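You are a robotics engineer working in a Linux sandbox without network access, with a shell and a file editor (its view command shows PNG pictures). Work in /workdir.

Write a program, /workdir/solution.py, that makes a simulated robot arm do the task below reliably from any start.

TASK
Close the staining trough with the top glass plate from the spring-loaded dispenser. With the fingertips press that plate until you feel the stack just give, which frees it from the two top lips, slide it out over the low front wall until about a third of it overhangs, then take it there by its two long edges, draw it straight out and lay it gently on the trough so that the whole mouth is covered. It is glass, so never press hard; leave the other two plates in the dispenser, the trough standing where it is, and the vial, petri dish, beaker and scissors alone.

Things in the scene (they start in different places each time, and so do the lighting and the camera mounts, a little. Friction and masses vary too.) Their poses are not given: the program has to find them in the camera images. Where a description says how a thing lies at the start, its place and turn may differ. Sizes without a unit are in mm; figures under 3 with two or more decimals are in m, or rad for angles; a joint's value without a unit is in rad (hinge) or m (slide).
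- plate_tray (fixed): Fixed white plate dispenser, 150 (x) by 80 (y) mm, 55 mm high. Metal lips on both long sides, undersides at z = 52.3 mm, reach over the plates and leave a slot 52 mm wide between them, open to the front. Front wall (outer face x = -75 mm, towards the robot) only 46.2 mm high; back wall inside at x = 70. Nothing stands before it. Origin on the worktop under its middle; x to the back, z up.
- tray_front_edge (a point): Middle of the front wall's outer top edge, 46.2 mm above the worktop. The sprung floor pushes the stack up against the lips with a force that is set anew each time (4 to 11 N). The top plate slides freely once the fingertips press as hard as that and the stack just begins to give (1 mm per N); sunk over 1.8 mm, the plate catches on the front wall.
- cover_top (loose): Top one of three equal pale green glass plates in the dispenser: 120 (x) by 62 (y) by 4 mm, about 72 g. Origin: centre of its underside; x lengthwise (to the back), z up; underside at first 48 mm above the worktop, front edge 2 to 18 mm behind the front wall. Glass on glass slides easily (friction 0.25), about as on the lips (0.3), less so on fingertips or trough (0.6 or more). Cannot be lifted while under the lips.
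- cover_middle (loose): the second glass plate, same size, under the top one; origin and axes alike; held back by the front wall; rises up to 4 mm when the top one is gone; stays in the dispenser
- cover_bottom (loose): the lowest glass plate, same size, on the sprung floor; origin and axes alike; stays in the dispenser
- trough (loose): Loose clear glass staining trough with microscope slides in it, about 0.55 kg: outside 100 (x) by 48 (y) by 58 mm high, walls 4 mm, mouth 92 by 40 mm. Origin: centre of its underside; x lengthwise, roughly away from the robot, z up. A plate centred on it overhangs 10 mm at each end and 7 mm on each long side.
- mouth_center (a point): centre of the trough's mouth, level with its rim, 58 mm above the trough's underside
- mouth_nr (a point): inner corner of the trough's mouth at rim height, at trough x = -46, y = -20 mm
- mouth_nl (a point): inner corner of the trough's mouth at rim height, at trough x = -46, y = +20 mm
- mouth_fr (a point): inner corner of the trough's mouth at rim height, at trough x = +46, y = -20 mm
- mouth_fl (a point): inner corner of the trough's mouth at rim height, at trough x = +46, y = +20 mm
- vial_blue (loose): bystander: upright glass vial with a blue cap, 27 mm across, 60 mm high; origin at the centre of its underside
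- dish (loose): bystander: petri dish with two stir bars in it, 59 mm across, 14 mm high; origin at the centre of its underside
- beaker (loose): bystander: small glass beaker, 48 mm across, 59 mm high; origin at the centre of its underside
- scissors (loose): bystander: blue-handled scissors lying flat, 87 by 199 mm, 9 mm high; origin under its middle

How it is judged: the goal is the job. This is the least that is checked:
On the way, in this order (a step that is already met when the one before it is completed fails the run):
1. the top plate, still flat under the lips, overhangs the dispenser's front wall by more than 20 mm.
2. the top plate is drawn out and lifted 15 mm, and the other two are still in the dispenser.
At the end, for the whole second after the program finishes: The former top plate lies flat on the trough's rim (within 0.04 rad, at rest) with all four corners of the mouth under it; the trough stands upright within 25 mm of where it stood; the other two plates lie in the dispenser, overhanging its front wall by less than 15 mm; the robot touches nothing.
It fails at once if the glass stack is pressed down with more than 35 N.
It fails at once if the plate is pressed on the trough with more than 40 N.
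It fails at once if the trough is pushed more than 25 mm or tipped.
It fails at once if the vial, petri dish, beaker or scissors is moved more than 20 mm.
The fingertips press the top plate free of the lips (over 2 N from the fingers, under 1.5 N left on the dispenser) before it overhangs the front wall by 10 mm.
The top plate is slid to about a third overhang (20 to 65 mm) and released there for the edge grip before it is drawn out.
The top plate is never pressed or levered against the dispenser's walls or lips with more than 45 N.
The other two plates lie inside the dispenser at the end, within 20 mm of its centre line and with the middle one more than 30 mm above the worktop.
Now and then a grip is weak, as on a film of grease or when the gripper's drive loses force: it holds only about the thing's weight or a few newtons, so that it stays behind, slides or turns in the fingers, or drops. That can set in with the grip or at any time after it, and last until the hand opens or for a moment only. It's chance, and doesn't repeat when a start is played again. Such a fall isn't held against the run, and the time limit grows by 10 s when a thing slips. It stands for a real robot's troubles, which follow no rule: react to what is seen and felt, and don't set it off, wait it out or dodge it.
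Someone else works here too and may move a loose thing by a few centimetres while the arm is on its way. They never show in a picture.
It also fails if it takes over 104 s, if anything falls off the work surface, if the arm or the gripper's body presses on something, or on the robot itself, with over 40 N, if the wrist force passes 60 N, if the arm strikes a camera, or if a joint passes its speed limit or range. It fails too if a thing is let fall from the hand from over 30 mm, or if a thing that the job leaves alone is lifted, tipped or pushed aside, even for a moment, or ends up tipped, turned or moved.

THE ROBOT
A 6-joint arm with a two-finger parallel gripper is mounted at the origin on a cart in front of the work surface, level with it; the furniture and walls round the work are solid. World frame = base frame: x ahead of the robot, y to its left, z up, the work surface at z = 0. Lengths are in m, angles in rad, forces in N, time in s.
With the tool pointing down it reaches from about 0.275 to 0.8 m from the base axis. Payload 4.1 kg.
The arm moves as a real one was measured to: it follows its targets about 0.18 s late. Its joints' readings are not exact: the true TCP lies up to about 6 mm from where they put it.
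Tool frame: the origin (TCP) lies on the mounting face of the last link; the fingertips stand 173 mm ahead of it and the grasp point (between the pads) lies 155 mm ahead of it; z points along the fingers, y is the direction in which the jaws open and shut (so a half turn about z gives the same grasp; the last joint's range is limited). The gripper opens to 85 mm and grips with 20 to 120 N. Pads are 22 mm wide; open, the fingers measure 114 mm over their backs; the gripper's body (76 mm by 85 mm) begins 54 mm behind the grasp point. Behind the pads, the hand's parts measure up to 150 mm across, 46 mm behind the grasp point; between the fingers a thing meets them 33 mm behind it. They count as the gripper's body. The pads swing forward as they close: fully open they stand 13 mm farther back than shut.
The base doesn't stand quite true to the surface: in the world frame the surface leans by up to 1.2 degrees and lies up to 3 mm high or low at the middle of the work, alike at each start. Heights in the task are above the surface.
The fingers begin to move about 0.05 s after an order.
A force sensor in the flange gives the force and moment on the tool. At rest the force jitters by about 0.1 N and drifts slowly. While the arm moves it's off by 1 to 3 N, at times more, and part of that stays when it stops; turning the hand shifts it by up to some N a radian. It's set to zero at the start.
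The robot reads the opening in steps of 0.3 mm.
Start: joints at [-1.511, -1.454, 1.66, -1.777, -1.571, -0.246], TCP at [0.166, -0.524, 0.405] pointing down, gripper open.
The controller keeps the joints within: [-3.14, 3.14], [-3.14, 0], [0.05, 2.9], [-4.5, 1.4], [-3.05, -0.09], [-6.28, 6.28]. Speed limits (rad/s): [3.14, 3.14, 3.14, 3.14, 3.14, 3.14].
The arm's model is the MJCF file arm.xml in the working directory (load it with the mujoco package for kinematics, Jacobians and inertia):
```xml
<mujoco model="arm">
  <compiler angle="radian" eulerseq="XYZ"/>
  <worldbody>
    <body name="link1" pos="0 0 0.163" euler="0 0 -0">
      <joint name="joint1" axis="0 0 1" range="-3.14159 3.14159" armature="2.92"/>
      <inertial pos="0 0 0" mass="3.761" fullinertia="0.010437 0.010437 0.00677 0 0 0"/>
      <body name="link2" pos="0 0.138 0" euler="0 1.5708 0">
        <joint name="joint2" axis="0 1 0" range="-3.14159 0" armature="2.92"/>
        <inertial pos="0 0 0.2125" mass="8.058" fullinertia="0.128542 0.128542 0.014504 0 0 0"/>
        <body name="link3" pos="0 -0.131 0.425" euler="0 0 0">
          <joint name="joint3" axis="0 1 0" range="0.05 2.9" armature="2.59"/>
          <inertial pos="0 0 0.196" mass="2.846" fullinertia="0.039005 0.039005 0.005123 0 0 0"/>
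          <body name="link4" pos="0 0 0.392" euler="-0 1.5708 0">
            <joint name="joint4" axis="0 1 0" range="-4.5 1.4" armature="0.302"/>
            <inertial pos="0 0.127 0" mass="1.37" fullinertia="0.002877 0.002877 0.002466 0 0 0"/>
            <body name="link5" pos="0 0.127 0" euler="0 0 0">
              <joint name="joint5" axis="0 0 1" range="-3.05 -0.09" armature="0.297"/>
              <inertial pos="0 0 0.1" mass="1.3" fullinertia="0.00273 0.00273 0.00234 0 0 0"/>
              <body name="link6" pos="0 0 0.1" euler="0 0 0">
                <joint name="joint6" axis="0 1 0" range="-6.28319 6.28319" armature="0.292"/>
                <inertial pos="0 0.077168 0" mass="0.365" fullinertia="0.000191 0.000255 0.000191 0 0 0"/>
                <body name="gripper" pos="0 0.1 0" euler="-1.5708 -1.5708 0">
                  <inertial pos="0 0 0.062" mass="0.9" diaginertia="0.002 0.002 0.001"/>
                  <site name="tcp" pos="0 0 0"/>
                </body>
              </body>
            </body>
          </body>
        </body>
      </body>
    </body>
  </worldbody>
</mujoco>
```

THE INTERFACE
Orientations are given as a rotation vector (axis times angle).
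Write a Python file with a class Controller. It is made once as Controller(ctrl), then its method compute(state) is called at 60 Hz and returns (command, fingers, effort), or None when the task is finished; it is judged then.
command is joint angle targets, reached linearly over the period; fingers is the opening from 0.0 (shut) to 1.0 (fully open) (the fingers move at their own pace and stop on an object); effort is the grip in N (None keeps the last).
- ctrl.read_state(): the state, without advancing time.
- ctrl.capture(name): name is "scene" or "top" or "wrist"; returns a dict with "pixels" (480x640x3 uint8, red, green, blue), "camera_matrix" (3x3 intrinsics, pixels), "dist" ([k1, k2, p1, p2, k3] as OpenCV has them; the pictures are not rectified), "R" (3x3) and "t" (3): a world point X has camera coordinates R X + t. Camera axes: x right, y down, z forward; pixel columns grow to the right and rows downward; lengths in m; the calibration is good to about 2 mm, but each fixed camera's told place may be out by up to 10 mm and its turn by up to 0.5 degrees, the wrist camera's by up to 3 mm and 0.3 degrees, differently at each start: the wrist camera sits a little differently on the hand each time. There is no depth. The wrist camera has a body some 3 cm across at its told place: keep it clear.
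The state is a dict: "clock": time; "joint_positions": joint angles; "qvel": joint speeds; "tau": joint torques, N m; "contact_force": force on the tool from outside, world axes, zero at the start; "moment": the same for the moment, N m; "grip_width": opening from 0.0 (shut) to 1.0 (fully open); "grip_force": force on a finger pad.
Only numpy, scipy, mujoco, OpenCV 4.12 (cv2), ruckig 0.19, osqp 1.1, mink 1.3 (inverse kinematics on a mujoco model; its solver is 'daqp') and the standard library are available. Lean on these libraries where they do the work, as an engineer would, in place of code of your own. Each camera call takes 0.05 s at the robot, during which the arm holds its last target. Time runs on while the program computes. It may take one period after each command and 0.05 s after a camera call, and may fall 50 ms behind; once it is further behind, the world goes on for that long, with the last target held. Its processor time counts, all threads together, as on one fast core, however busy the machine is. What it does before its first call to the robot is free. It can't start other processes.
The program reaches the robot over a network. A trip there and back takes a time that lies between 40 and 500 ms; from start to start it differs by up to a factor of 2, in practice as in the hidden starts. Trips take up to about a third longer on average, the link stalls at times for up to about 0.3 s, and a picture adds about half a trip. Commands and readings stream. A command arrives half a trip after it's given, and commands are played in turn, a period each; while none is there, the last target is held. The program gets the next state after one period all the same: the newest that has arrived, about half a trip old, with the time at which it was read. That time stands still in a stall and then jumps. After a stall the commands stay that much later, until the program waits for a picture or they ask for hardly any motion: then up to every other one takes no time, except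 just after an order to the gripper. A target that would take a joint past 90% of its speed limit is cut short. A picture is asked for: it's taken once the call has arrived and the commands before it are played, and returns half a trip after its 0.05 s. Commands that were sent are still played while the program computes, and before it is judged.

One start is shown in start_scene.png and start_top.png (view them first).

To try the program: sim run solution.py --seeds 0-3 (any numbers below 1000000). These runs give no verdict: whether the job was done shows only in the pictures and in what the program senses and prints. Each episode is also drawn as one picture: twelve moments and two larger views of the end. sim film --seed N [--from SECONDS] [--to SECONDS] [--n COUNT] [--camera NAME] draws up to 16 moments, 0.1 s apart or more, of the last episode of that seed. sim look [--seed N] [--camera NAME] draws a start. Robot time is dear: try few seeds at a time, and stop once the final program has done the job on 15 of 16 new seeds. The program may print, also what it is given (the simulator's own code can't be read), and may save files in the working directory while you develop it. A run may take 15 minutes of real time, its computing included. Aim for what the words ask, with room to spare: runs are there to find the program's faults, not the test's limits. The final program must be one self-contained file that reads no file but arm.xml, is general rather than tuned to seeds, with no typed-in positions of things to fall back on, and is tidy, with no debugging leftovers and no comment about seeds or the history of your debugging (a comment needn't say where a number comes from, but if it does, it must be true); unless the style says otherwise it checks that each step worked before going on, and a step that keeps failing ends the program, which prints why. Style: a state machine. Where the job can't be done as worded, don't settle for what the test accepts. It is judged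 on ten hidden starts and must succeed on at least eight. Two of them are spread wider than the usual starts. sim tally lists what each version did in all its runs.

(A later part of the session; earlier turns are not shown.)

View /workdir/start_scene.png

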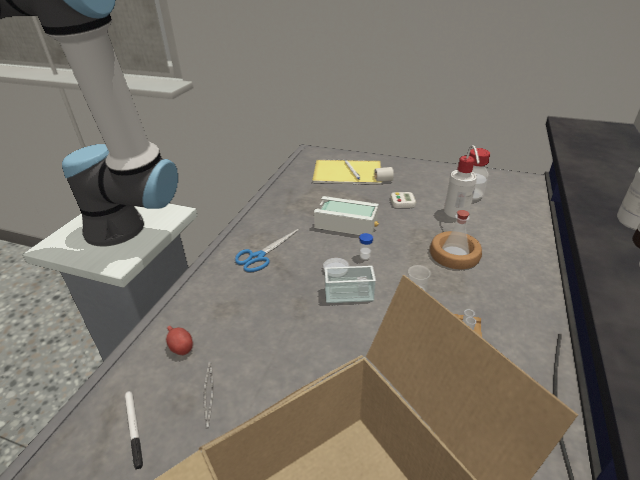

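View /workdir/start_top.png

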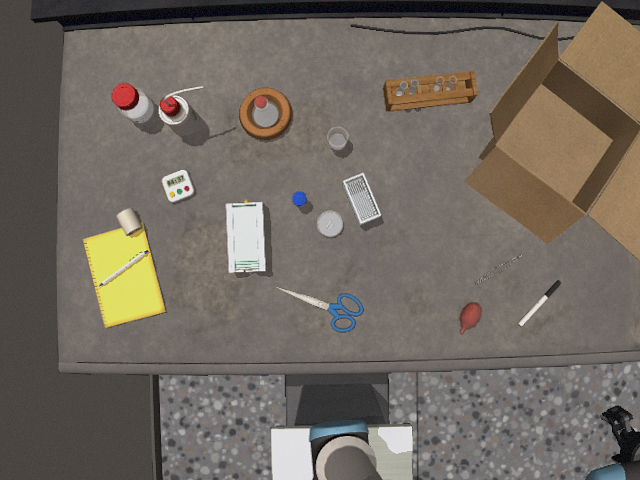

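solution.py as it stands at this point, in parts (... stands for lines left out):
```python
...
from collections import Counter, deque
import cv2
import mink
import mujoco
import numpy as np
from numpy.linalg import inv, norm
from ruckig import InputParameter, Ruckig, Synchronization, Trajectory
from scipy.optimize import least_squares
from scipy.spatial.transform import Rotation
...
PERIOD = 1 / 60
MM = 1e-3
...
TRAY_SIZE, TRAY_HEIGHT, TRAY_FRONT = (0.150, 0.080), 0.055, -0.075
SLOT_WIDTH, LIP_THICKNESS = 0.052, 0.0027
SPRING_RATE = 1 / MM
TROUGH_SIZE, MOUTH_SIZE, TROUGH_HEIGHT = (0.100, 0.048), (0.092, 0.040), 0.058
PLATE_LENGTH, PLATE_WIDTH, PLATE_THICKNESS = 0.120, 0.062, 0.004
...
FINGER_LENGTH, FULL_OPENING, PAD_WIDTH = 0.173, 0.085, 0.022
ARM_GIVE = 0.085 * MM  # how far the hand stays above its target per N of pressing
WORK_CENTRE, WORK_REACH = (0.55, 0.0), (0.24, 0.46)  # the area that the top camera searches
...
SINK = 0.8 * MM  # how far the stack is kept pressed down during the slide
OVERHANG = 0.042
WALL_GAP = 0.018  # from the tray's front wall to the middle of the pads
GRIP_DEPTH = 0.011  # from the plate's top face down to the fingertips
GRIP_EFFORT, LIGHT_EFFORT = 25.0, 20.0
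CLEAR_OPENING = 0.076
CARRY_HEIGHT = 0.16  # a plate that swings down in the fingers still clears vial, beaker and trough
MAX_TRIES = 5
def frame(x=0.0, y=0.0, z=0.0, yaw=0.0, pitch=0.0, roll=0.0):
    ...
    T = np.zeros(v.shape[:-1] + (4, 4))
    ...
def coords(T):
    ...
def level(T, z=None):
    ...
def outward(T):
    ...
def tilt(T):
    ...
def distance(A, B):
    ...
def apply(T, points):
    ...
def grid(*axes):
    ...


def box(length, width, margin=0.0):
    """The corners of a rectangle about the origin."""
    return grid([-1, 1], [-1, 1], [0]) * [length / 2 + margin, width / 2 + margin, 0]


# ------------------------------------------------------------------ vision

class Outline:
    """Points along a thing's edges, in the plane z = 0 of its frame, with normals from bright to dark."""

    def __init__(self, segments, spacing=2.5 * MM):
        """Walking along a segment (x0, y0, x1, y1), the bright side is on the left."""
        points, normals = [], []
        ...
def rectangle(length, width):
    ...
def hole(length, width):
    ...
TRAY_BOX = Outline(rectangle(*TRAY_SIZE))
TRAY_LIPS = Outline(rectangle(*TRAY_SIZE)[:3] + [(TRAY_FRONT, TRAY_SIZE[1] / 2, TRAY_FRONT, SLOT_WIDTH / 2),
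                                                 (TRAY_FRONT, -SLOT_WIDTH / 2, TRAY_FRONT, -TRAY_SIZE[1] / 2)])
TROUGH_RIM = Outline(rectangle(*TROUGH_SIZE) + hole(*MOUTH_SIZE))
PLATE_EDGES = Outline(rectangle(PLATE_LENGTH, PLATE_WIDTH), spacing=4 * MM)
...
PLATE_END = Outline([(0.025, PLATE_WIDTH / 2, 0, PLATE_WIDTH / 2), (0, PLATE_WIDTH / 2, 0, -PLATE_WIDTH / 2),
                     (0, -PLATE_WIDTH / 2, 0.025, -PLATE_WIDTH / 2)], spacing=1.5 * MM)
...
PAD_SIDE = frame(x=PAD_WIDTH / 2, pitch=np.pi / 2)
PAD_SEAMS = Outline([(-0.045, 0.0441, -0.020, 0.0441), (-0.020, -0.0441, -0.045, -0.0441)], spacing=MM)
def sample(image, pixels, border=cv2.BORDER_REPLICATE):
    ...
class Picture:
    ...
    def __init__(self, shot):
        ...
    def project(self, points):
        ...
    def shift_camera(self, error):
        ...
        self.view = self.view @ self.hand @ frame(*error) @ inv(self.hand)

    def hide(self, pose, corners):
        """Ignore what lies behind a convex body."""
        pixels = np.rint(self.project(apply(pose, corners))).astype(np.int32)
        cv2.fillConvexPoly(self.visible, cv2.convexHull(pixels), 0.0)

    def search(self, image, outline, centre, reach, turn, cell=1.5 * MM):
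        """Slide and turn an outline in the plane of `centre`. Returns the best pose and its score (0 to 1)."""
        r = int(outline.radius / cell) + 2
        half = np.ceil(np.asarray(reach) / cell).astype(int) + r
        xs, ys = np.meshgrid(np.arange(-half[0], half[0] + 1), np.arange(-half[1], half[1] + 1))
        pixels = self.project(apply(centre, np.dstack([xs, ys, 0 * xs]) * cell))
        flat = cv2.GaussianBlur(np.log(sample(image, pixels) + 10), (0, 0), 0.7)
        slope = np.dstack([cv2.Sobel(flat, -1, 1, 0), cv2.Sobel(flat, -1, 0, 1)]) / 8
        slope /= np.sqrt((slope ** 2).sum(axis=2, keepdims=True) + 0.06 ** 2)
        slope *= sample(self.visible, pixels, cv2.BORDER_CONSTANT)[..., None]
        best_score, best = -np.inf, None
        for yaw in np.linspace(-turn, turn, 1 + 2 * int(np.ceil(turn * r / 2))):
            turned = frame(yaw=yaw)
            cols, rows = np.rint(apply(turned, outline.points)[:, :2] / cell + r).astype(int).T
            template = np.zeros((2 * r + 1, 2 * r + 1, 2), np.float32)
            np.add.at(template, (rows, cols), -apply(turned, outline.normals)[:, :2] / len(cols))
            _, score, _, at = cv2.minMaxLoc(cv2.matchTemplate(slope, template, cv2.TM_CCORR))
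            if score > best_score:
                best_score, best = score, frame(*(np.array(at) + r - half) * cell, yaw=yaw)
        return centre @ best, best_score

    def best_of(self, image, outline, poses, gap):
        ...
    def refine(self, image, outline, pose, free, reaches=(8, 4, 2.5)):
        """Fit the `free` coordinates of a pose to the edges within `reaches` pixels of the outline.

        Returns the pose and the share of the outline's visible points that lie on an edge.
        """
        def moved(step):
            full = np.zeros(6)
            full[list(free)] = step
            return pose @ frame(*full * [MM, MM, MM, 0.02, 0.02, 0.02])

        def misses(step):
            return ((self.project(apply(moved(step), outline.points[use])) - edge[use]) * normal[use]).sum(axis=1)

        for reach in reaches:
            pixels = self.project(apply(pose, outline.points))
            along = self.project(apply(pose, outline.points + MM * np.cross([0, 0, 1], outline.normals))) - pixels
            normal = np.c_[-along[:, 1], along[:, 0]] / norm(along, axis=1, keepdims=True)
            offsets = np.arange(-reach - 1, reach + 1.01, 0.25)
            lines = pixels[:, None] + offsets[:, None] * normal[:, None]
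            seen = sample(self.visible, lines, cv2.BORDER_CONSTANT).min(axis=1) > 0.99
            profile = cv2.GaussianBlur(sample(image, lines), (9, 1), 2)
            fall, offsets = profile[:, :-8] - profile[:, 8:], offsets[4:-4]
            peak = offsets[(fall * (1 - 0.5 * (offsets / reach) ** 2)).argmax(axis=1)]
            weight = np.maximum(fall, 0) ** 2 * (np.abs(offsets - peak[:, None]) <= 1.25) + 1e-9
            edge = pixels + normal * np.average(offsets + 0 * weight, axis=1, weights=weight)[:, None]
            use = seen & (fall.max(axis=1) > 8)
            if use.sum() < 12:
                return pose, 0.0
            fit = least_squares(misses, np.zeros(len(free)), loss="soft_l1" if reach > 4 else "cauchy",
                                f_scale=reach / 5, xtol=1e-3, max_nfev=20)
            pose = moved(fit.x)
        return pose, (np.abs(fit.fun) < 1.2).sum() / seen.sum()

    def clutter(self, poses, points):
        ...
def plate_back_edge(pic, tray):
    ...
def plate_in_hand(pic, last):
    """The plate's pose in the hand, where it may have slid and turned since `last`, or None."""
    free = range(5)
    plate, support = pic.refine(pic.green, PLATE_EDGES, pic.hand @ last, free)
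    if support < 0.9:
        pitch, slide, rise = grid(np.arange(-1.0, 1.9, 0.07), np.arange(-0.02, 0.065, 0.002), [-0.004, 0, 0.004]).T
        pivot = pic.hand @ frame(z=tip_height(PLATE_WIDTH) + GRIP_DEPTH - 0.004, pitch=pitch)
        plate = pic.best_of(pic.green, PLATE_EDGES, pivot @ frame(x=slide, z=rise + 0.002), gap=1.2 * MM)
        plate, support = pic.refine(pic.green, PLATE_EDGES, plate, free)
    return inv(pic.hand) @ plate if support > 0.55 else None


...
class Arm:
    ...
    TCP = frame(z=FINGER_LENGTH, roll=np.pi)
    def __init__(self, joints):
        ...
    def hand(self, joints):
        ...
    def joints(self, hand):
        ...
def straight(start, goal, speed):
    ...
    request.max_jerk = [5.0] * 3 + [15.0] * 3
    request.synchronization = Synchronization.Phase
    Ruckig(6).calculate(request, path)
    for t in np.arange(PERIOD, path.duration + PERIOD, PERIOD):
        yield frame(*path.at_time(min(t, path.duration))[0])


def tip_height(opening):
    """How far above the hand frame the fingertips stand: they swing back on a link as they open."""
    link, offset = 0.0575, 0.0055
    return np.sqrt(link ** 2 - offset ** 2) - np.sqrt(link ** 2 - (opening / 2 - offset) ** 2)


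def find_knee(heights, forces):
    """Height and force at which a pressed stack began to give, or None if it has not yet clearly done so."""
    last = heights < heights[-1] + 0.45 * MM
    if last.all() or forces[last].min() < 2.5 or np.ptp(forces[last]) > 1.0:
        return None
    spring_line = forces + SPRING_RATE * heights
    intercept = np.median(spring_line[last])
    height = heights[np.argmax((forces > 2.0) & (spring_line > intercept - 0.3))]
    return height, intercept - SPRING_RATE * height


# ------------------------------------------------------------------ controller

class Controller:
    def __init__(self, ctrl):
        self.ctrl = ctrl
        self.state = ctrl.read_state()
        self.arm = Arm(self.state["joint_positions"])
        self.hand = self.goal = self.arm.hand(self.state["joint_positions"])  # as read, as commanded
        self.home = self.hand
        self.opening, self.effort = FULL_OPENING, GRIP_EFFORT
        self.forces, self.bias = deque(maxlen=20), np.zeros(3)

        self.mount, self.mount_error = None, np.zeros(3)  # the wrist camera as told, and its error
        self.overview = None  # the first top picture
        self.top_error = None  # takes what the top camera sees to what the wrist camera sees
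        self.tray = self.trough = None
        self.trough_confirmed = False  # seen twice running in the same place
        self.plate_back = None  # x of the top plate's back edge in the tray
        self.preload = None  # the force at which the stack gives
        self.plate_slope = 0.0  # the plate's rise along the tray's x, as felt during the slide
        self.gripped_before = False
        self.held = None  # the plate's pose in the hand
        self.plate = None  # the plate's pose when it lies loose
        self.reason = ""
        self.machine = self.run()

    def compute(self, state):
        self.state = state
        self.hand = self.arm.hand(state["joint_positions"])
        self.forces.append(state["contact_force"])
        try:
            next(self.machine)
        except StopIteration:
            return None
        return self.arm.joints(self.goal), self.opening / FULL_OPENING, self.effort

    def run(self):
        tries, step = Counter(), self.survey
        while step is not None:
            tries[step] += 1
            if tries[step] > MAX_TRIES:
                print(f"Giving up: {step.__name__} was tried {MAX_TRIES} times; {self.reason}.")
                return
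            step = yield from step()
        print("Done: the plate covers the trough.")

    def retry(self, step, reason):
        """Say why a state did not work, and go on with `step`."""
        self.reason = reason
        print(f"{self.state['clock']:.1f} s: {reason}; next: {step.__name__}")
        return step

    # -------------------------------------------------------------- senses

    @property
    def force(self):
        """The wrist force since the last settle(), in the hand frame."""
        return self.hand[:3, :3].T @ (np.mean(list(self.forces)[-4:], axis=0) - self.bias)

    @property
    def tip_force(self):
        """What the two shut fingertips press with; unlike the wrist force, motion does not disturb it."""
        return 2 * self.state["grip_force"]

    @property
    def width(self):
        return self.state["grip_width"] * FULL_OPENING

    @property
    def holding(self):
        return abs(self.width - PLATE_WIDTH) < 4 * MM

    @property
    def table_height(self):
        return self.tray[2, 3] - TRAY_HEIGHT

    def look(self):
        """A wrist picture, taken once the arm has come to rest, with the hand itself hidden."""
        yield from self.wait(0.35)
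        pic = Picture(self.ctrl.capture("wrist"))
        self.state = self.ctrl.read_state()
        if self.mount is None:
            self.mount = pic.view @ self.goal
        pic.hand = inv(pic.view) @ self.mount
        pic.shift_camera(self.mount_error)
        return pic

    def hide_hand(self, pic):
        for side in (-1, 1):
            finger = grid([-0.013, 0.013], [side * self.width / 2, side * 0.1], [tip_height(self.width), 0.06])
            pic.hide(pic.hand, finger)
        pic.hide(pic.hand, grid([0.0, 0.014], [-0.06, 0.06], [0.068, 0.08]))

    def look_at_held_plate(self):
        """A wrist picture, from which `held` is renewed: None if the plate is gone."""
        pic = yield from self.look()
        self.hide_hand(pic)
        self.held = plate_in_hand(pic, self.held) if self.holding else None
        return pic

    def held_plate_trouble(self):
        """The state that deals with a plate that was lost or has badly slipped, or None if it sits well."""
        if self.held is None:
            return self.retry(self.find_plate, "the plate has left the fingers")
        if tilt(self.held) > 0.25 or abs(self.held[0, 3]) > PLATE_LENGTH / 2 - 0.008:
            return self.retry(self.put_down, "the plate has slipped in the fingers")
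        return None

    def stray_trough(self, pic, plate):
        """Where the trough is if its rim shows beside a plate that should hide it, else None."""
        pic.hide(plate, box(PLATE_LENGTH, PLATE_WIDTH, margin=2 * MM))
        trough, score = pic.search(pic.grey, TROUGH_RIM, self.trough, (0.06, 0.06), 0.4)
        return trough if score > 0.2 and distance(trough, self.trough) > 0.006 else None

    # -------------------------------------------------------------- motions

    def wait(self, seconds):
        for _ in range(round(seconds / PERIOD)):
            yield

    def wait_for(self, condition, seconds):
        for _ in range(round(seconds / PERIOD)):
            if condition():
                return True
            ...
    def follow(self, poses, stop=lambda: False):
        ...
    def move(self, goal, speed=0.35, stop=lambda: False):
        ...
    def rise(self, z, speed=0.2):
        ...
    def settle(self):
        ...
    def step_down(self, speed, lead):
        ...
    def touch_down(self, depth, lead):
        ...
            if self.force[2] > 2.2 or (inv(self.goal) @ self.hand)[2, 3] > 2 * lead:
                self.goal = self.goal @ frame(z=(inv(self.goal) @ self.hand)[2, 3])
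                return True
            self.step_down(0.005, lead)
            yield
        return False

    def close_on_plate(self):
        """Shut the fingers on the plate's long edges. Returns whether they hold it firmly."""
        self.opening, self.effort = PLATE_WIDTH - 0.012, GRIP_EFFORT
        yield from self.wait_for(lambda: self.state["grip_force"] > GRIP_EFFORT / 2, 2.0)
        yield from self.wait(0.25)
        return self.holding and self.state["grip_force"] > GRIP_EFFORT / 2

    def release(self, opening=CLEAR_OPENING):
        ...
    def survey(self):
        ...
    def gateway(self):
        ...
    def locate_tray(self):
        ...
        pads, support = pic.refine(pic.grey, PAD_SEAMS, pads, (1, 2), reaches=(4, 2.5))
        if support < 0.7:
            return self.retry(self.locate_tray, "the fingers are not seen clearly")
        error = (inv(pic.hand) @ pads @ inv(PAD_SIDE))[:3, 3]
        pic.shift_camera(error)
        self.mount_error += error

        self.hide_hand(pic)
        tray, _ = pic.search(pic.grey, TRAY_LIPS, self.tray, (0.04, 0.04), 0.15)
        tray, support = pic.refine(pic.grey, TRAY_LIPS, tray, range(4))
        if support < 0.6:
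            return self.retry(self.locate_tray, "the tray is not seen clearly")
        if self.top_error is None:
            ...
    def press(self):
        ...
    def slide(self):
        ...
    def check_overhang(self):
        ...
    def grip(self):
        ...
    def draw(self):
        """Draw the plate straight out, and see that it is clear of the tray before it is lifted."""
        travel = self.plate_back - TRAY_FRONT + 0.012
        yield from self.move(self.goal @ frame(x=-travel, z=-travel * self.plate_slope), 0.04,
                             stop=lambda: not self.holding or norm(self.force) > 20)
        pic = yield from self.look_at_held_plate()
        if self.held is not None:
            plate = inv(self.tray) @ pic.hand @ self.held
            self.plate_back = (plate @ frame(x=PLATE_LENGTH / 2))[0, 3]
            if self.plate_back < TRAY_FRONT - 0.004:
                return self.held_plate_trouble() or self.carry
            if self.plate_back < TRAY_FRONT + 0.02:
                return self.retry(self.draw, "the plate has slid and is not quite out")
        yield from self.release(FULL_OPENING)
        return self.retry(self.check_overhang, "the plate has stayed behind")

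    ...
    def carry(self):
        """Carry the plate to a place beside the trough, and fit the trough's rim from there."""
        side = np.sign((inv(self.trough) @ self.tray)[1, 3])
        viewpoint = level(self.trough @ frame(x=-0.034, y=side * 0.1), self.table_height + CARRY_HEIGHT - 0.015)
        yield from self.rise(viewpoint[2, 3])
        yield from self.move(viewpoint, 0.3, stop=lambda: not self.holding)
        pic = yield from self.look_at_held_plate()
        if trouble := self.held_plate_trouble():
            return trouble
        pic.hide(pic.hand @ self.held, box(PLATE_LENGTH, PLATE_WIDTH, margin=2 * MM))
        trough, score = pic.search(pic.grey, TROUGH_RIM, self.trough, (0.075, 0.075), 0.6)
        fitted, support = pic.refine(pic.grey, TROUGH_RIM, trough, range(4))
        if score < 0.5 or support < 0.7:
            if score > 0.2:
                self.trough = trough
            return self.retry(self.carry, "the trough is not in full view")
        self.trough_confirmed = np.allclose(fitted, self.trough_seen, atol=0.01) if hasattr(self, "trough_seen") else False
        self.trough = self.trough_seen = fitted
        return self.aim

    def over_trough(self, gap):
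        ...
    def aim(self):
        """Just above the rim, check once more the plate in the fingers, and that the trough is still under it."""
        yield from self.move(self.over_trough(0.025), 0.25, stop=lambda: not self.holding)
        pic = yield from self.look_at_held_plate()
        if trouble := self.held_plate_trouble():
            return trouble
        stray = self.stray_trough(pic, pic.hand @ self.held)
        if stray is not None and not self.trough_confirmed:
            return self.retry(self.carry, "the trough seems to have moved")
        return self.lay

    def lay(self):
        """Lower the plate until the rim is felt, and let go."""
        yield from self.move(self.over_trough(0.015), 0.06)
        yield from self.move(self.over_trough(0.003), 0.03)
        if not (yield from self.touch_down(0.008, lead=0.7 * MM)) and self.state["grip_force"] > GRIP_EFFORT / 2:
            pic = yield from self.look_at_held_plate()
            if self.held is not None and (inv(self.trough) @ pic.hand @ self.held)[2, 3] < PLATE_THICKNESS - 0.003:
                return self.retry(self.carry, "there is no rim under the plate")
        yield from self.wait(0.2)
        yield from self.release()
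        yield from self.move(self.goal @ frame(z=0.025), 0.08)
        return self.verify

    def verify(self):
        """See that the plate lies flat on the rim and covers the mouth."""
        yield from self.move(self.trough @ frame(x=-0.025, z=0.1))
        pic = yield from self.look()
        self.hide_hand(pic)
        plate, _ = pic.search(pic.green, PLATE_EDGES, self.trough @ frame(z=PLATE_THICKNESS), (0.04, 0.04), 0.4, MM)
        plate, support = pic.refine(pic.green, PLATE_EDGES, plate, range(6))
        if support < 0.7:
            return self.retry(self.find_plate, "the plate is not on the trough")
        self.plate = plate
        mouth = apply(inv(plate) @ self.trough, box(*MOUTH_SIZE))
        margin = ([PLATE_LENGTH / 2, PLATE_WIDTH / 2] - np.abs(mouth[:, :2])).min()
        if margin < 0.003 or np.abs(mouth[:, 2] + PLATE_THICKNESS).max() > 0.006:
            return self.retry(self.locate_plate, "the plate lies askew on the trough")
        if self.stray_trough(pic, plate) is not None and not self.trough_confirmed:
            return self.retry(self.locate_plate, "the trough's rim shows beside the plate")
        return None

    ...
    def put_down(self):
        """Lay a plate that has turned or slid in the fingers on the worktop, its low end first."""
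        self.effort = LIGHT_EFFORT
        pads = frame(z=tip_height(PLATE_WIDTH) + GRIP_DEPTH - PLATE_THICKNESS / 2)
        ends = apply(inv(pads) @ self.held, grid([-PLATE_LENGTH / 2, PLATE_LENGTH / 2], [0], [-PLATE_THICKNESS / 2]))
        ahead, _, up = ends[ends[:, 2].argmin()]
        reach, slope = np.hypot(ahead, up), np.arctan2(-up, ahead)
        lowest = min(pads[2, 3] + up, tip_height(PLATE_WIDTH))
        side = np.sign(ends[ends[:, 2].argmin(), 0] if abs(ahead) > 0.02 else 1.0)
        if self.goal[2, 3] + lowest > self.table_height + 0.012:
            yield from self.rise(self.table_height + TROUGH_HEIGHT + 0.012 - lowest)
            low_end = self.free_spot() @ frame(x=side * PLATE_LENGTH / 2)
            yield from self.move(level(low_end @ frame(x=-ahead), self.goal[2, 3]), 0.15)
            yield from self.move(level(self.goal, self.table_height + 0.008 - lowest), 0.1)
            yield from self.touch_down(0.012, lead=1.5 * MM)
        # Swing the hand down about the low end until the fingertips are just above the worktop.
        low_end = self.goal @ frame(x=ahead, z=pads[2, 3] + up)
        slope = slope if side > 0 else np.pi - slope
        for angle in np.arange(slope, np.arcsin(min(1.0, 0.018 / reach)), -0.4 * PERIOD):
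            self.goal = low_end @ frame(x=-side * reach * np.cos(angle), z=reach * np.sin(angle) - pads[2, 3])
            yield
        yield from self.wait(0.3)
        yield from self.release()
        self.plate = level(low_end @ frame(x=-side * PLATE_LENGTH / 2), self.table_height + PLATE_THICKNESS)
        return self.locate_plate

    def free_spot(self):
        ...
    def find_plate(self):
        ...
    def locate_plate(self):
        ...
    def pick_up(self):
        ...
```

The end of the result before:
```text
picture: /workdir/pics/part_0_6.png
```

```bash
cd /workdir; python - <<'E'
s=open('solution.py').read()
def rep(a,b):
    global s
    assert s.count(a)==1,(s.count(a),a); s=s.replace(a,b)
rep('''            return ((self.project(apply(moved(step), outline.points[use])) - edge[use]) * normal[use]).sum(axis=1)
''','''            across = ((self.project(apply(moved(step), outline.points[use])) - edge[use]) * normal[use]).sum(axis=1)
            return np.r_[across, 0.1 * step]  # what no edge shows stays as it was
''')
rep('''            seen = sample(self.visible, lines, cv2.BORDER_CONSTANT).min(axis=1) > 0.99
            profile = cv2.GaussianBlur(sample(image, lines), (9, 1), 2)
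            fall, offsets = profile[:, :-8] - profile[:, 8:], offsets[4:-4]
''','''            clear = sample(self.visible, lines, cv2.BORDER_CONSTANT) > 0.99
            seen = clear[:, np.abs(offsets) <= 2].all(axis=1)
            profile = cv2.GaussianBlur(sample(image, lines), (9, 1), 2)
            fall, offsets = (profile[:, :-8] - profile[:, 8:]) * clear[:, 4:-4], offsets[4:-4]
''')
rep("(np.abs(fit.fun) < 1.2).sum() / seen.sum()","(np.abs(fit.fun[:-len(free)]) < 1.2).sum() / seen.sum()")
rep('''    def search(self''','''    def hide_hand(self, opening):
        for side in (-1, 1):
            self.hide(self.hand, grid([-0.013, 0.013], [side * opening / 2, side * 0.1], [tip_height(opening), 0.06]))
        self.hide(self.hand, grid([-0.02, 0.006], [-0.06, 0.06], [0.068]))

    def share_in_view(self, outline, pose):
        return sample(self.visible, self.project(apply(pose, outline.points))[None], cv2.BORDER_CONSTANT).mean()

    def search(self''')
a=s.index('    def hide_hand(self, pic)'); b=s.index('    # -------------------------------------------------------------- motions')
s=s[:a]+'''    def look_at_held_plate(self):
        """A wrist picture, from which `held` is renewed: None if the plate is not seen in the fingers."""
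        pic = yield from self.look()
        pic.hide_hand(self.width)
        self.held = plate_in_hand(pic, self.held) if self.holding else None
        return pic

    def held_plate_trouble(self):
        """The state that deals with a plate that was lost or has badly slipped, or None if it sits well."""
        if not self.holding:
            return self.retry(self.find_plate, "the plate has left the fingers")
        if self.held is None:
            self.held = PADS @ frame(pitch=np.pi / 2) @ frame(x=0.04)  # the worst case, and safe to put down
            return self.retry(self.put_down, "the plate is felt in the fingers but not seen")
        if tilt(self.held) > 0.25 or abs(self.held[0, 3]) > PLATE_LENGTH / 2 - 0.008:
            return self.retry(self.put_down, "the plate has slipped in the fingers")
        return None

    def trough_has_moved(self, pic, plate):
        """Whether the rim shows beside a plate that should hide it."""
        pic.hide(plate, box(PLATE_LENGTH, PLATE_WIDTH, margin=2 * MM))
        thin_lines = cv2.morphologyEx(pic.grey, cv2.MORPH_TOPHAT, np.ones((17, 17))) + 60
        trough, score = pic.search(thin_lines, TROUGH_RIM, self.trough, (0.06, 0.06), 0.4)
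        return score > 0.2 and distance(trough, self.trough) > 0.006 and not self.trough_confirmed

'''+s[b:]
s=s.replace('self.hide_hand(pic)','pic.hide_hand(self.width)')
rep('''        stray = self.stray_trough(pic, pic.hand @ self.held)
        if stray is not None and not self.trough_confirmed:
''','''        if self.trough_has_moved(pic, pic.hand @ self.held):
''')
rep("if self.stray_trough(pic, plate) is not None and not self.trough_confirmed:","if self.trough_has_moved(pic, plate):")
# tip_height and PADS ahead of vision
a=s.index('def tip_height'); b=s.index('def find_knee'); th=s[a:b]; s=s[:a]+s[b:]
rep('''# ------------------------------------------------------------------ vision
''',th+'''PADS = frame(z=tip_height(PLATE_WIDTH) + GRIP_DEPTH - PLATE_THICKNESS / 2)  # where the pads meet a plate


# ------------------------------------------------------------------ vision
''')
rep('''        pivot = pic.hand @ frame(z=tip_height(PLATE_WIDTH) + GRIP_DEPTH - 0.004, pitch=pitch)
        plate = pic.best_of(pic.green, PLATE_EDGES, pivot @ frame(x=slide, z=rise + 0.002), gap=1.2 * MM)
''','''        poses = pic.hand @ PADS @ frame(pitch=pitch) @ frame(x=slide, z=rise)
        plate = pic.best_of(pic.green, PLATE_EDGES, poses, gap=1.2 * MM)
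''')
rep("return abs(self.width - PLATE_WIDTH) < 4 * MM","return abs(self.width - PLATE_WIDTH) < 7 * MM")
rep('''        trough, score = pic.search(pic.grey, TROUGH_RIM, self.trough, (0.075, 0.075), 0.6)
        fitted, support = pic.refine(pic.grey, TROUGH_RIM, trough, range(4))
        if score < 0.5 or support < 0.7:
            if score > 0.2:
                self.trough = trough
            return self.retry(self.carry, "the trough is not in full view")
        self.trough_confirmed = np.allclose(fitted, self.trough_seen, atol=0.01) if hasattr(self, "trough_seen") else False
        self.trough = self.trough_seen = fitted
''','''        trough, score = max((pic.search(pic.grey, TROUGH_RIM, level(self.trough, self.table_height + TROUGH_HEIGHT + dz),
                                        (0.075, 0.075), 0.6, 2 * MM) for dz in (-0.006, 0, 0.006)),
                            key=lambda match: match[1])
        fitted, support = pic.refine(pic.grey, TROUGH_RIM, trough, range(4), reaches=(5, 3, 2.5))
        if support < 0.7 or pic.share_in_view(TROUGH_RIM, fitted) < 0.75:
            if score > 0.25:
                self.trough = trough
            return self.retry(self.carry, "the trough is not in full view")
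        self.trough_confirmed = self.trough_fitted and distance(fitted, self.trough) < 0.003
        self.trough, self.trough_fitted = fitted, True
''')
rep("        self.trough_confirmed = False  # seen twice running in the same place\n","        self.trough_fitted = self.trough_confirmed = False  # fitted once; twice running in the same place\n")
rep('''        if self.held is not None:
            plate = inv(self.tray) @ pic.hand @ self.held
''','''        if self.holding and self.held is None:
            self.held = expected
            pic = yield from self.look_at_held_plate()
        if self.held is not None:
            plate = inv(self.tray) @ pic.hand @ self.held
''') if 0 else None
open('solution.py','w').write(s)
E
cat > dev/rp.py <<'E'
import sys,pickle,time; sys.path.insert(0,'.')
from solution import *
np.set_printoptions(precision=2,suppress=True,linewidth=160)
def show(T):
    if T is None: return None
    c=coords(T); return np.r_[c[:3]*1000,np.degrees(c[3:])]
def load(n):
    P,L=pickle.load(open(f'data/run_{n}.pkl','rb')); mount=None; out=[]
    for p in P:
        pic=Picture(p); pic.meta=p
        if p['name']=='wrist':
            if mount is None: mount=pic.view@p['goal']
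            pic.hand=inv(pic.view)@mount; pic.shift_camera(p['mount_error'])
        out.append(pic)
    return out,L
E
cat > dev/t4.py <<'E'
from rp import *
for n,idx,tr,ver in (('43040',(3,4,5,8,9,10),(543.08,-71.57,63.82,8.35),11),('92947',(3,4,5),(545.16,-223.61,65.09,-24.13),6),('11336',(3,4,5),(565.92,307.52,57.41,-9.97),6)):
    P,L=load(n); T=frame(*np.array(tr[:3])/1000,np.radians(tr[3]))
    for i in idx:
        p=P[i]; p.hide_hand(.0606)
        for last in (frame(.036,0,.0167),frame(.02,0,.0167,0,.5)):
            t=time.time(); h=plate_in_hand(p,last); print(n,i,show(h),round(time.time()-t,2),p.refine(p.green,PLATE_EDGES,p.hand@h,range(5))[1])
    for i,pl in ((idx[-1],None),(ver,T@frame(z=.004)),(idx[-2],None)):
        p=P[i]
        if pl is None: pl=p.hand@h
        else: p.hide_hand(.076)
        p.hide(pl,box(.12,.062,.002)); th=cv2.morphologyEx(p.grey, cv2.MORPH_TOPHAT, np.ones((17, 17))) + 60
        print('  stray',i,p.search(th,TROUGH_RIM,T,(.06,.06),.4)[1], p.share_in_view(TROUGH_RIM,T))
E
python dev/t4.py
```

```text
43040 3 [37.12 -0.04 18.19  0.05  0.13  0.  ] 0.03 1.0
43040 3 [37.12 -0.04 18.18  0.06  0.14 -0.  ] 0.25 1.0
43040 4 [37.11 -0.04 18.19  0.05  0.14  0.  ] 0.02 1.0
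43040 4 [37.11 -0.05 18.19  0.05  0.14 -0.  ] 0.2 1.0
43040 5 [37.07 -0.05 18.17  0.04  0.11  0.  ] 0.02 1.0
43040 5 [37.07 -0.05 18.17  0.04  0.11 -0.  ] 0.15 1.0
43040 8 [ 4.53  0.04 15.86 -0.02 -0.01  0.  ] 0.19 1.0
43040 8 [ 4.53  0.04 15.86 -0.02 -0.01  0.  ] 0.23 1.0
43040 9 [ 4.66  0.04 15.89 -0.02 -0.07  0.  ] 0.16 1.0
43040 9 [ 4.66  0.04 15.89 -0.02 -0.07  0.  ] 0.21 1.0
43040 10 [ 4.62  0.04 15.87 -0.02 -0.04  0.  ] 0.21 1.0
43040 10 [ 4.62  0.04 15.87 -0.02 -0.04  0.  ] 0.22 1.0
  stray 10 0.0612139031291008 0.0
  stray 11 0.08538787066936493 0.0
  stray 9 0.9623284935951233 1.0
92947 3 [37.35 -0.45 18.04 -0.32 -0.25 -0.  ] 0.04 1.0
92947 3 [37.35 -0.45 18.04 -0.33 -0.25  0.01] 0.25 1.0
92947 4 [37.38 -0.4  17.92 -0.35 -0.15  0.  ] 0.03 1.0
92947 4 [37.38 -0.4  17.92 -0.35 -0.15  0.01] 0.23 1.0
92947 5 [37.36 -0.43 17.99 -0.34 -0.22  0.  ] 0.03 1.0
92947 5 [37.36 -0.43 17.99 -0.34 -0.22  0.01] 0.22 1.0
  stray 5 0.15161645412445068 0.0
  stray 6 0.1675538420677185 0.0
  stray 4 0.6414505839347839 1.0
11336 3 [36.34 -0.41 17.91 -0.53  0.26  0.  ] 0.01 1.0
11336 3 [36.34 -0.42 17.9  -0.53  0.25  0.01] 0.2 1.0
11336 4 [36.35 -0.43 17.87 -0.53  0.31 -0.  ] 0.03 1.0
11336 4 [36.35 -0.43 17.87 -0.53  0.31  0.01] 0.21 1.0
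11336 5 [36.34 -0.43 17.84 -0.53  0.3  -0.  ] 0.03 1.0
11336 5 [36.34 -0.44 17.84 -0.52  0.3   0.01] 0.22 1.0
  stray 5 0.1085200160741806 0.0
  stray 6 0.20918762683868408 0.0
  stray 4 0.9685818552970886 1.0
```

```bash
cd /workdir; cat > dev/t5.py <<'E'
from rp import *
ims=[]
for n,i,tr in (('92947',4,(545.16,-223.61,65.09,-24.13)),('92947',6,(545.16,-223.61,65.09,-24.13)),('11336',6,(565.92,307.52,57.41,-9.97))):
    P,L=load(n); T=frame(*np.array(tr[:3])/1000,np.radians(tr[3])); p=P[i]
    p.hide_hand(.07)
    if i==6: p.hide(T@frame(z=.004),box(.12,.062,.002))
    th=cv2.morphologyEx(p.grey, cv2.MORPH_TOPHAT, np.ones((17, 17))) + 60
    R,s=p.search(th,TROUGH_RIM,T,(.06,.06),.4)
    im=(p.rgb[...,::-1]*(0.6+.4*p.visible[...,None])).astype(np.uint8).copy()
    for u in p.project(apply(R,TROUGH_RIM.points)): cv2.circle(im,(int(u[0]),int(u[1])),0,(0,0,255),-1)
    ims.append(im)
cv2.imwrite('m.png',np.hstack(ims))
E
python dev/t5.py
```

View /workdir/m.png

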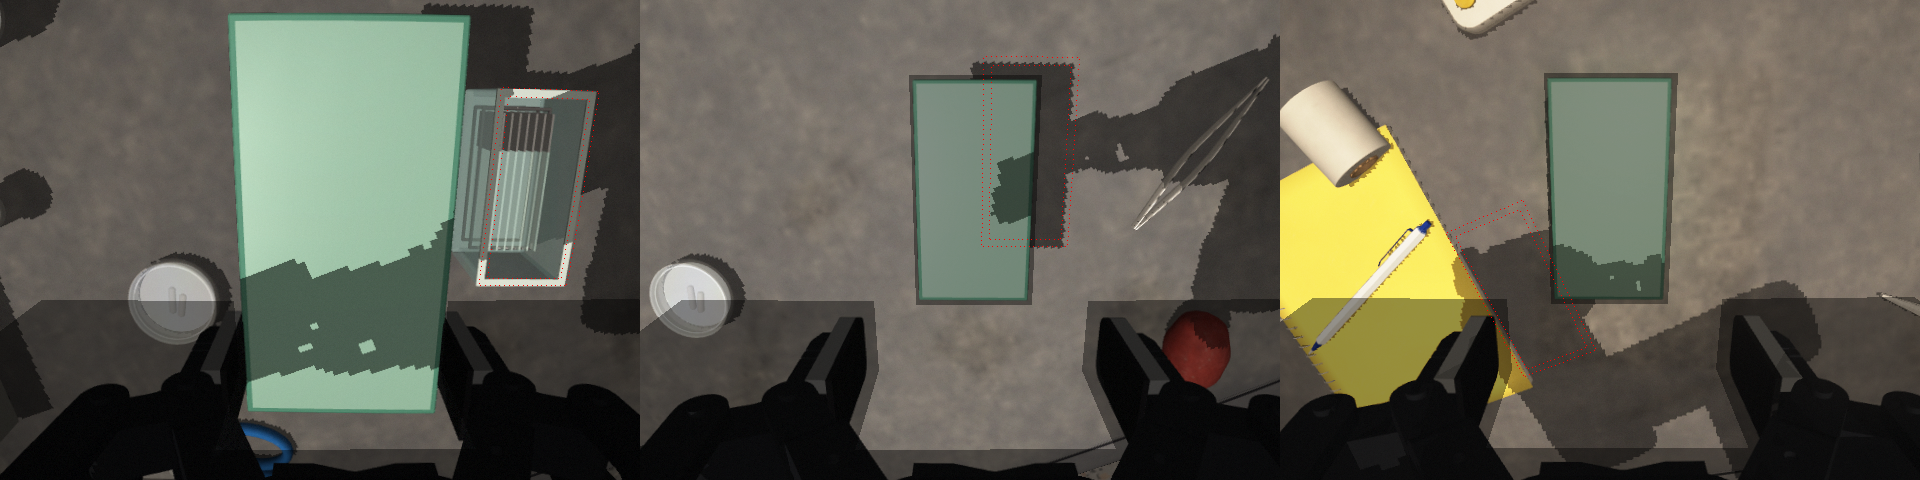

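```bash
cd /workdir; cat > dev/ed.py <<'E'
s=open('solution.py').read()
def rep(a,b):
    global s
    assert s.count(a)==1,(s.count(a),a); s=s.replace(a,b)
def between(a,b,new):
    global s
    i=s.index(a); j=s.index(b,i); s=s[:i]+new+s[j:]
def save(): open('solution.py','w').write(s)
E
python - <<'E'
import sys; sys.path.insert(0,'dev')
from ed import *
rep('''        trough, score = pic.search(thin_lines, TROUGH_RIM, self.trough, (0.06, 0.06), 0.4)
        return score > 0.2 and distance(trough, self.trough) > 0.006 and not self.trough_confirmed
''','''        trough, score = pic.search(thin_lines, TROUGH_RIM, self.trough, (0.06, 0.06), 0.4)
        trough, support = pic.refine(pic.grey, TROUGH_RIM, trough, (0, 1, 3), reaches=(4, 2.5))
        return score > 0.15 and support > 0.7 and distance(trough, self.trough) > 0.006 and not self.trough_confirmed
''')
between('''        yield from self.move(self.goal @ frame(x=-travel, z=-travel * self.plate_slope), 0.04,''','''        if self.held is not None:
            plate = inv(self.tray)''','''        drawn = yield from self.pull(travel)
        pic = yield from self.look_at_held_plate()
        if drawn and self.holding and self.held is None:
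            yield from self.pull(0.03)  # enough to clear the tray however far the plate has slid
            return self.held_plate_trouble()
''')
rep('''    def close_on_plate(self):''','''    def pull(self, travel):
        """Pull the plate along the tray. Returns False if it jammed or was lost on the way."""
        return (yield from self.move(self.goal @ frame(x=-travel, z=-travel * self.plate_slope), 0.04,
                                     stop=lambda: not self.holding or norm(self.force) > 20))

    def close_on_plate(self):''')
rep('''        if self.held is None:
            yield from self.release()
            return self.retry(self.locate_plate, "the plate has stayed behind")''','''        if not self.holding:
            return self.retry(self.locate_plate, "the plate has stayed behind")''')
rep("self.over_trough(0.003), 0.03)","self.over_trough(0.002), 0.03)")
rep('''        pads = frame(z=tip_height(PLATE_WIDTH) + GRIP_DEPTH - PLATE_THICKNESS / 2)
''','''        pads = PADS
''')
save()
E
cat solution.py dev/wrap.py > d.py; sim run d.py --seeds 6,10-14
```

```text
seed 6: ran (40.7 s, 0.93 s of it while the program computed)
  peaks (forces smoothed over 0.04 s; joint_speed as a share of its limit): {'wrist_N': 7.86, 'joint_speed': 0.29}
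  printed:
      2.4 survey [574.   249.    -3.72] [542.   -72.     7.83] | s0.94 s0.77
      5.5 locate_tray [577.79 252.39  53.86  -4.5 ] [ 0.02 -0.51  0.  ] 0.0555 | r1.00 s0.94 r1.00
     12.5 press 5.94 0.8816 |
     16.5 slide 0.0075 sink [0.37 0.54 0.78] |
     18.3 check_overhang 0.0417 | s0.99 r1.00
     21.8 grip |
     25.3 draw [37.14 -0.03 18.19  0.03  0.17  0.  ] [3.98 1.09 1.91] | r1.00
     28.7 carry [543.12 -71.68  63.86   8.35] [37.08 -0.03 18.16  0.04  0.11  0.  ] | r1.00 s0.70 s0.80 s0.96 r1.00
     30.8 aim [37.08 -0.02 18.15  0.03  0.11  0.  ] | r1.00 s0.05 r0.00
     37.1 lay 8.6986 gap -1.1121 |
     39.0 verify [-0.03  0.77  3.99  0.03 -0.38 -0.73] | s0.99 r1.00 s0.09 r0.06
    Done: the plate covers the trough.
    LOG data/run_43040.pkl
seed 10: ran (54.21 s, 1.22 s of it while the program computed)
  peaks (forces smoothed over 0.04 s; joint_speed as a share of its limit): {'wrist_N': 7.05, 'joint_speed': 0.3}
  printed:
      2.6 survey [646.   165.   -11.17] [ 604. -114.    0.] | s0.95 s0.91
      5.5 locate_tray [650.79 159.71  52.36 -12.26] [-1.67  2.44  0.  ] 0.0645 | r1.00 s0.96 r1.00
     10.6 press 6.01 -2.0356 |
     15.0 slide 0.0075 sink [0.33 0.45 0.73] |
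     16.7 check_overhang 0.0417 | s0.99 r1.00
     19.8 grip |
    22.9 s: the plate has stayed behind; next: check_overhang
     22.9 draw |
     25.2 check_overhang 0.0415 | s0.99 r1.00
     28.5 grip |
    31.5 s: the plate has stayed behind; next: check_overhang
     31.5 draw |
     33.7 check_overhang 0.0415 | s0.99 r1.00
     37.0 grip |
     40.3 draw [36.79 -0.69 17.48 -1.01 -0.13  0.  ] [4.86 1.17 2.22] | r1.00
     43.4 carry [ 607.48 -121.26   63.69   -0.04] [36.76 -0.71 17.45 -0.97 -0.2  -0.  ] | r1.00 s0.77 s0.94 s0.96 r0.94
     45.3 aim [36.77 -0.67 17.5  -1.   -0.1   0.  ] | r1.00 s0.05 r0.00
     50.9 lay 7.3394 gap -0.8505 |
     52.6 verify [ 0.27  0.68  4.37 -0.01 -0.26 -0.14] | s0.99 r1.00 s0.08 r0.13
    Done: the plate covers the trough.
    LOG data/run_84194.pkl
seed 11: ran (49.04 s, 1.47 s of it while the program computed)
  peaks (forces smoothed over 0.04 s; joint_speed as a share of its limit): {'wrist_N': 6.36, 'joint_speed': 0.29}
  printed:
      2.9 survey [490.  117.  -14.9] [596.   -50.   -35.22] | s0.95 s0.80
      5.8 locate_tray [503.86 117.63  53.37 -16.45] [-2.3  -1.45  0.  ] 0.061 | r1.00 s0.97 r1.00
     11.3 press 5.44 -1.6579 |
     15.4 slide 0.0084 sink [0.41 0.67 0.81] |
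     17.3 check_overhang 0.0424 | s0.99 r1.00
     20.8 grip |
    24.2 s: the plate has stayed behind; next: check_overhang
     24.2 draw |
     26.6 check_overhang 0.0423 | s0.99 r1.00
     30.1 grip |
     33.6 draw [36.41 -0.26 17.84 -0.01 -0.11 -0.  ] [3.15 0.89 2.07] | r1.00
     37.2 carry [610.33 -51.71  62.6  -33.75] [36.4  -0.22 17.64 -0.   -0.08 -0.  ] | r1.00 s0.54 s0.61 s0.62 r0.88
     39.1 aim [36.38 -0.24 17.76 -0.02 -0.06 -0.  ] | r1.00 s0.17 r0.31
     45.5 lay 5.9489 gap -0.8703 |
     47.4 verify [-0.09  1.31  4.05  0.05 -0.56 -1.23] | s0.98 r1.00 s0.21 r0.30
    Done: the plate covers the trough.
    LOG data/run_60803.pkl
seed 12: ran (56.23 s, 1.04 s of it while the program computed)
  peaks (forces smoothed over 0.04 s; joint_speed as a share of its limit): {'wrist_N': 12.19, 'joint_speed': 0.24}
  printed:
      2.5 survey [ 682.   -111.    -11.17] [572. 178.   0.] | s0.94 s0.84
      4.9 locate_tray [ 684.74 -123.02   59.82  -11.4 ] [0.18 0.21 0.  ] 0.0675 | r1.00 s0.95 r1.00
     13.1 press 11.19 1.5226 |
     17.6 slide 0.0093 sink [0.04 0.24 0.66] |
     19.3 check_overhang 0.0414 | s0.99 r1.00
    23.4 s: the fingers have no firm hold on the plate; next: check_overhang
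     23.4 grip |
     25.7 check_overhang 0.0413 | s0.99 r1.00
     29.0 grip |
    32.2 s: the plate has stayed behind; next: check_overhang
     32.2 draw |
     34.6 check_overhang 0.0413 | s0.98 r1.00
     37.9 grip |
     41.4 draw [36.01 -0.98 18.   -1.37 -0.24 -0.  ] [6.13 0.94 2.4 ] | r1.00
     44.3 carry [574.94 167.43  59.45  -1.66] [36.01 -0.98 17.97 -1.37 -0.25 -0.  ] | r1.00 s0.86 s0.84 s0.76 r0.99
     46.4 aim [36.01 -0.97 17.98 -1.37 -0.23 -0.  ] | r1.00 s0.07 r0.00
     52.8 lay 8.3189 gap -1.3165 |
     54.5 verify [ 0.79  1.25  3.79  0.1  -0.5  -1.17] | s0.98 r1.00 s0.17 r0.16
    Done: the plate covers the trough.
    LOG data/run_51079.pkl
seed 13: ran (36.03 s, 1.43 s of it while the program computed)
  peaks (forces smoothed over 0.04 s; joint_speed as a share of its limit): {'wrist_N': 7.73, 'joint_speed': 0.29}
  printed:
      2.8 survey [532.   -63.    -7.45] [606.   242.   -11.74] | s0.96 s0.83
      4.7 locate_tray [526.42 -71.94  58.91  -8.54] [-0.17 -1.06  0.  ] 0.0545 | r1.00 s0.93 r0.99
     10.6 press 6.62 1.0696 |
     14.5 slide 0.0085 sink [0.37 0.64 0.85] |
     16.1 check_overhang 0.0421 | s0.99 r1.00
     19.3 grip |
     22.7 draw [35.75 -0.28 17.79 -0.   -0.41 -0.  ] [4.84 0.86 2.12] | r0.97
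     25.7 carry [601.98 233.38  57.72 -13.59] [35.76 -0.24 17.79  0.02 -0.39 -0.  ] | r1.00 s0.83 s0.78 s0.55 r0.96
     27.6 aim [35.75 -0.25 17.8  -0.02 -0.4  -0.  ] | r1.00 s0.07 r0.09
     32.8 lay 6.5254 gap -0.688 |
     34.5 verify [ 0.61  0.32  4.82  0.02 -0.86 -1.25] | s0.98 r1.00 s0.11 r0.00
    Done: the plate covers the trough.
    LOG data/run_32983.pkl
seed 14: ran (61.95 s, 0.54 s of it while the program computed)
  peaks (forces smoothed over 0.04 s; joint_speed as a share of its limit): {'wrist_N': 5.99, 'joint_speed': 0.24}
  printed:
      2.4 survey [ 682.   -165.     11.17] [584.    98.    15.65] | s0.93 s0.82
      4.8 locate_tray [ 682.9  -178.28   59.29   12.09] [-1.46 -0.05  0.  ] 0.0125 | r1.00 s0.85 r0.91
     10.6 press 5.16 -0.49 |
     12.4 slide 0.0 sink [0.32 0.44 0.62] |
    14.2 s: the plate does not stick out far enough; next: locate_tray
     14.2 check_overhang 0.0325 | s0.19 r0.00
     16.0 locate_tray [ 682.74 -178.19   59.6    12.11] [-1.45 -0.05 -0.49] 0.012 | r1.00 s0.82 r0.91
     22.1 press 5.12 -0.6877 |
     23.9 slide 0.0 sink [0.37 0.45 0.67] |
    25.7 s: the plate does not stick out far enough; next: locate_tray
     25.7 check_overhang 0.033 | s0.72 r0.71
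     27.5 locate_tray [ 682.78 -178.2    59.84   12.11] [-1.45 -0.05 -0.69] 0.0125 | r1.00 s0.82 r0.93
     33.7 press 5.11 -0.6556 |
     35.5 slide 0.0 sink [0.4  0.45 0.68] |
    37.3 s: the plate does not stick out far enough; next: locate_tray
     37.3 check_overhang 0.0325 | s0.80 r0.67
     39.1 locate_tray [ 682.79 -178.2    59.79   12.1 ] [-1.45 -0.04 -0.66] 0.012 | r1.00 s0.82 r0.91
     45.3 press 5.1 -0.6627 |
     47.1 slide 0.0 sink [0.39 0.46 0.72] |
    48.9 s: the plate does not stick out far enough; next: locate_tray
     48.9 check_overhang 0.033 | s0.87 r0.88
     50.7 locate_tray [ 682.79 -178.19   59.78   12.1 ] [-1.45 -0.04 -0.66] 0.012 | r1.00 s0.81 r0.90
     56.8 press 5.14 -0.6607 |
     58.6 slide 0.0 sink [0.36 0.45 0.67] |
    60.4 s: the plate does not stick out far enough; next: locate_tray
     60.4 check_overhang 0.033 | s0.97 r0.90
    Giving up: locate_tray was tried 5 times; the plate does not stick out far enough.
    LOG data/run_05155.pkl
seed 6 drawn, picture: /workdir/pics/film_13_6.png
seed 10 drawn, picture: /workdir/pics/film_13_10.png
seed 11 drawn, picture: /workdir/pics/film_13_11.png
seed 12 drawn, picture: /workdir/pics/film_13_12.png
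seed 13 drawn, picture: /workdir/pics/film_13_13.png
seed 14 drawn, picture: /workdir/pics/film_13_14.png
6 run
```

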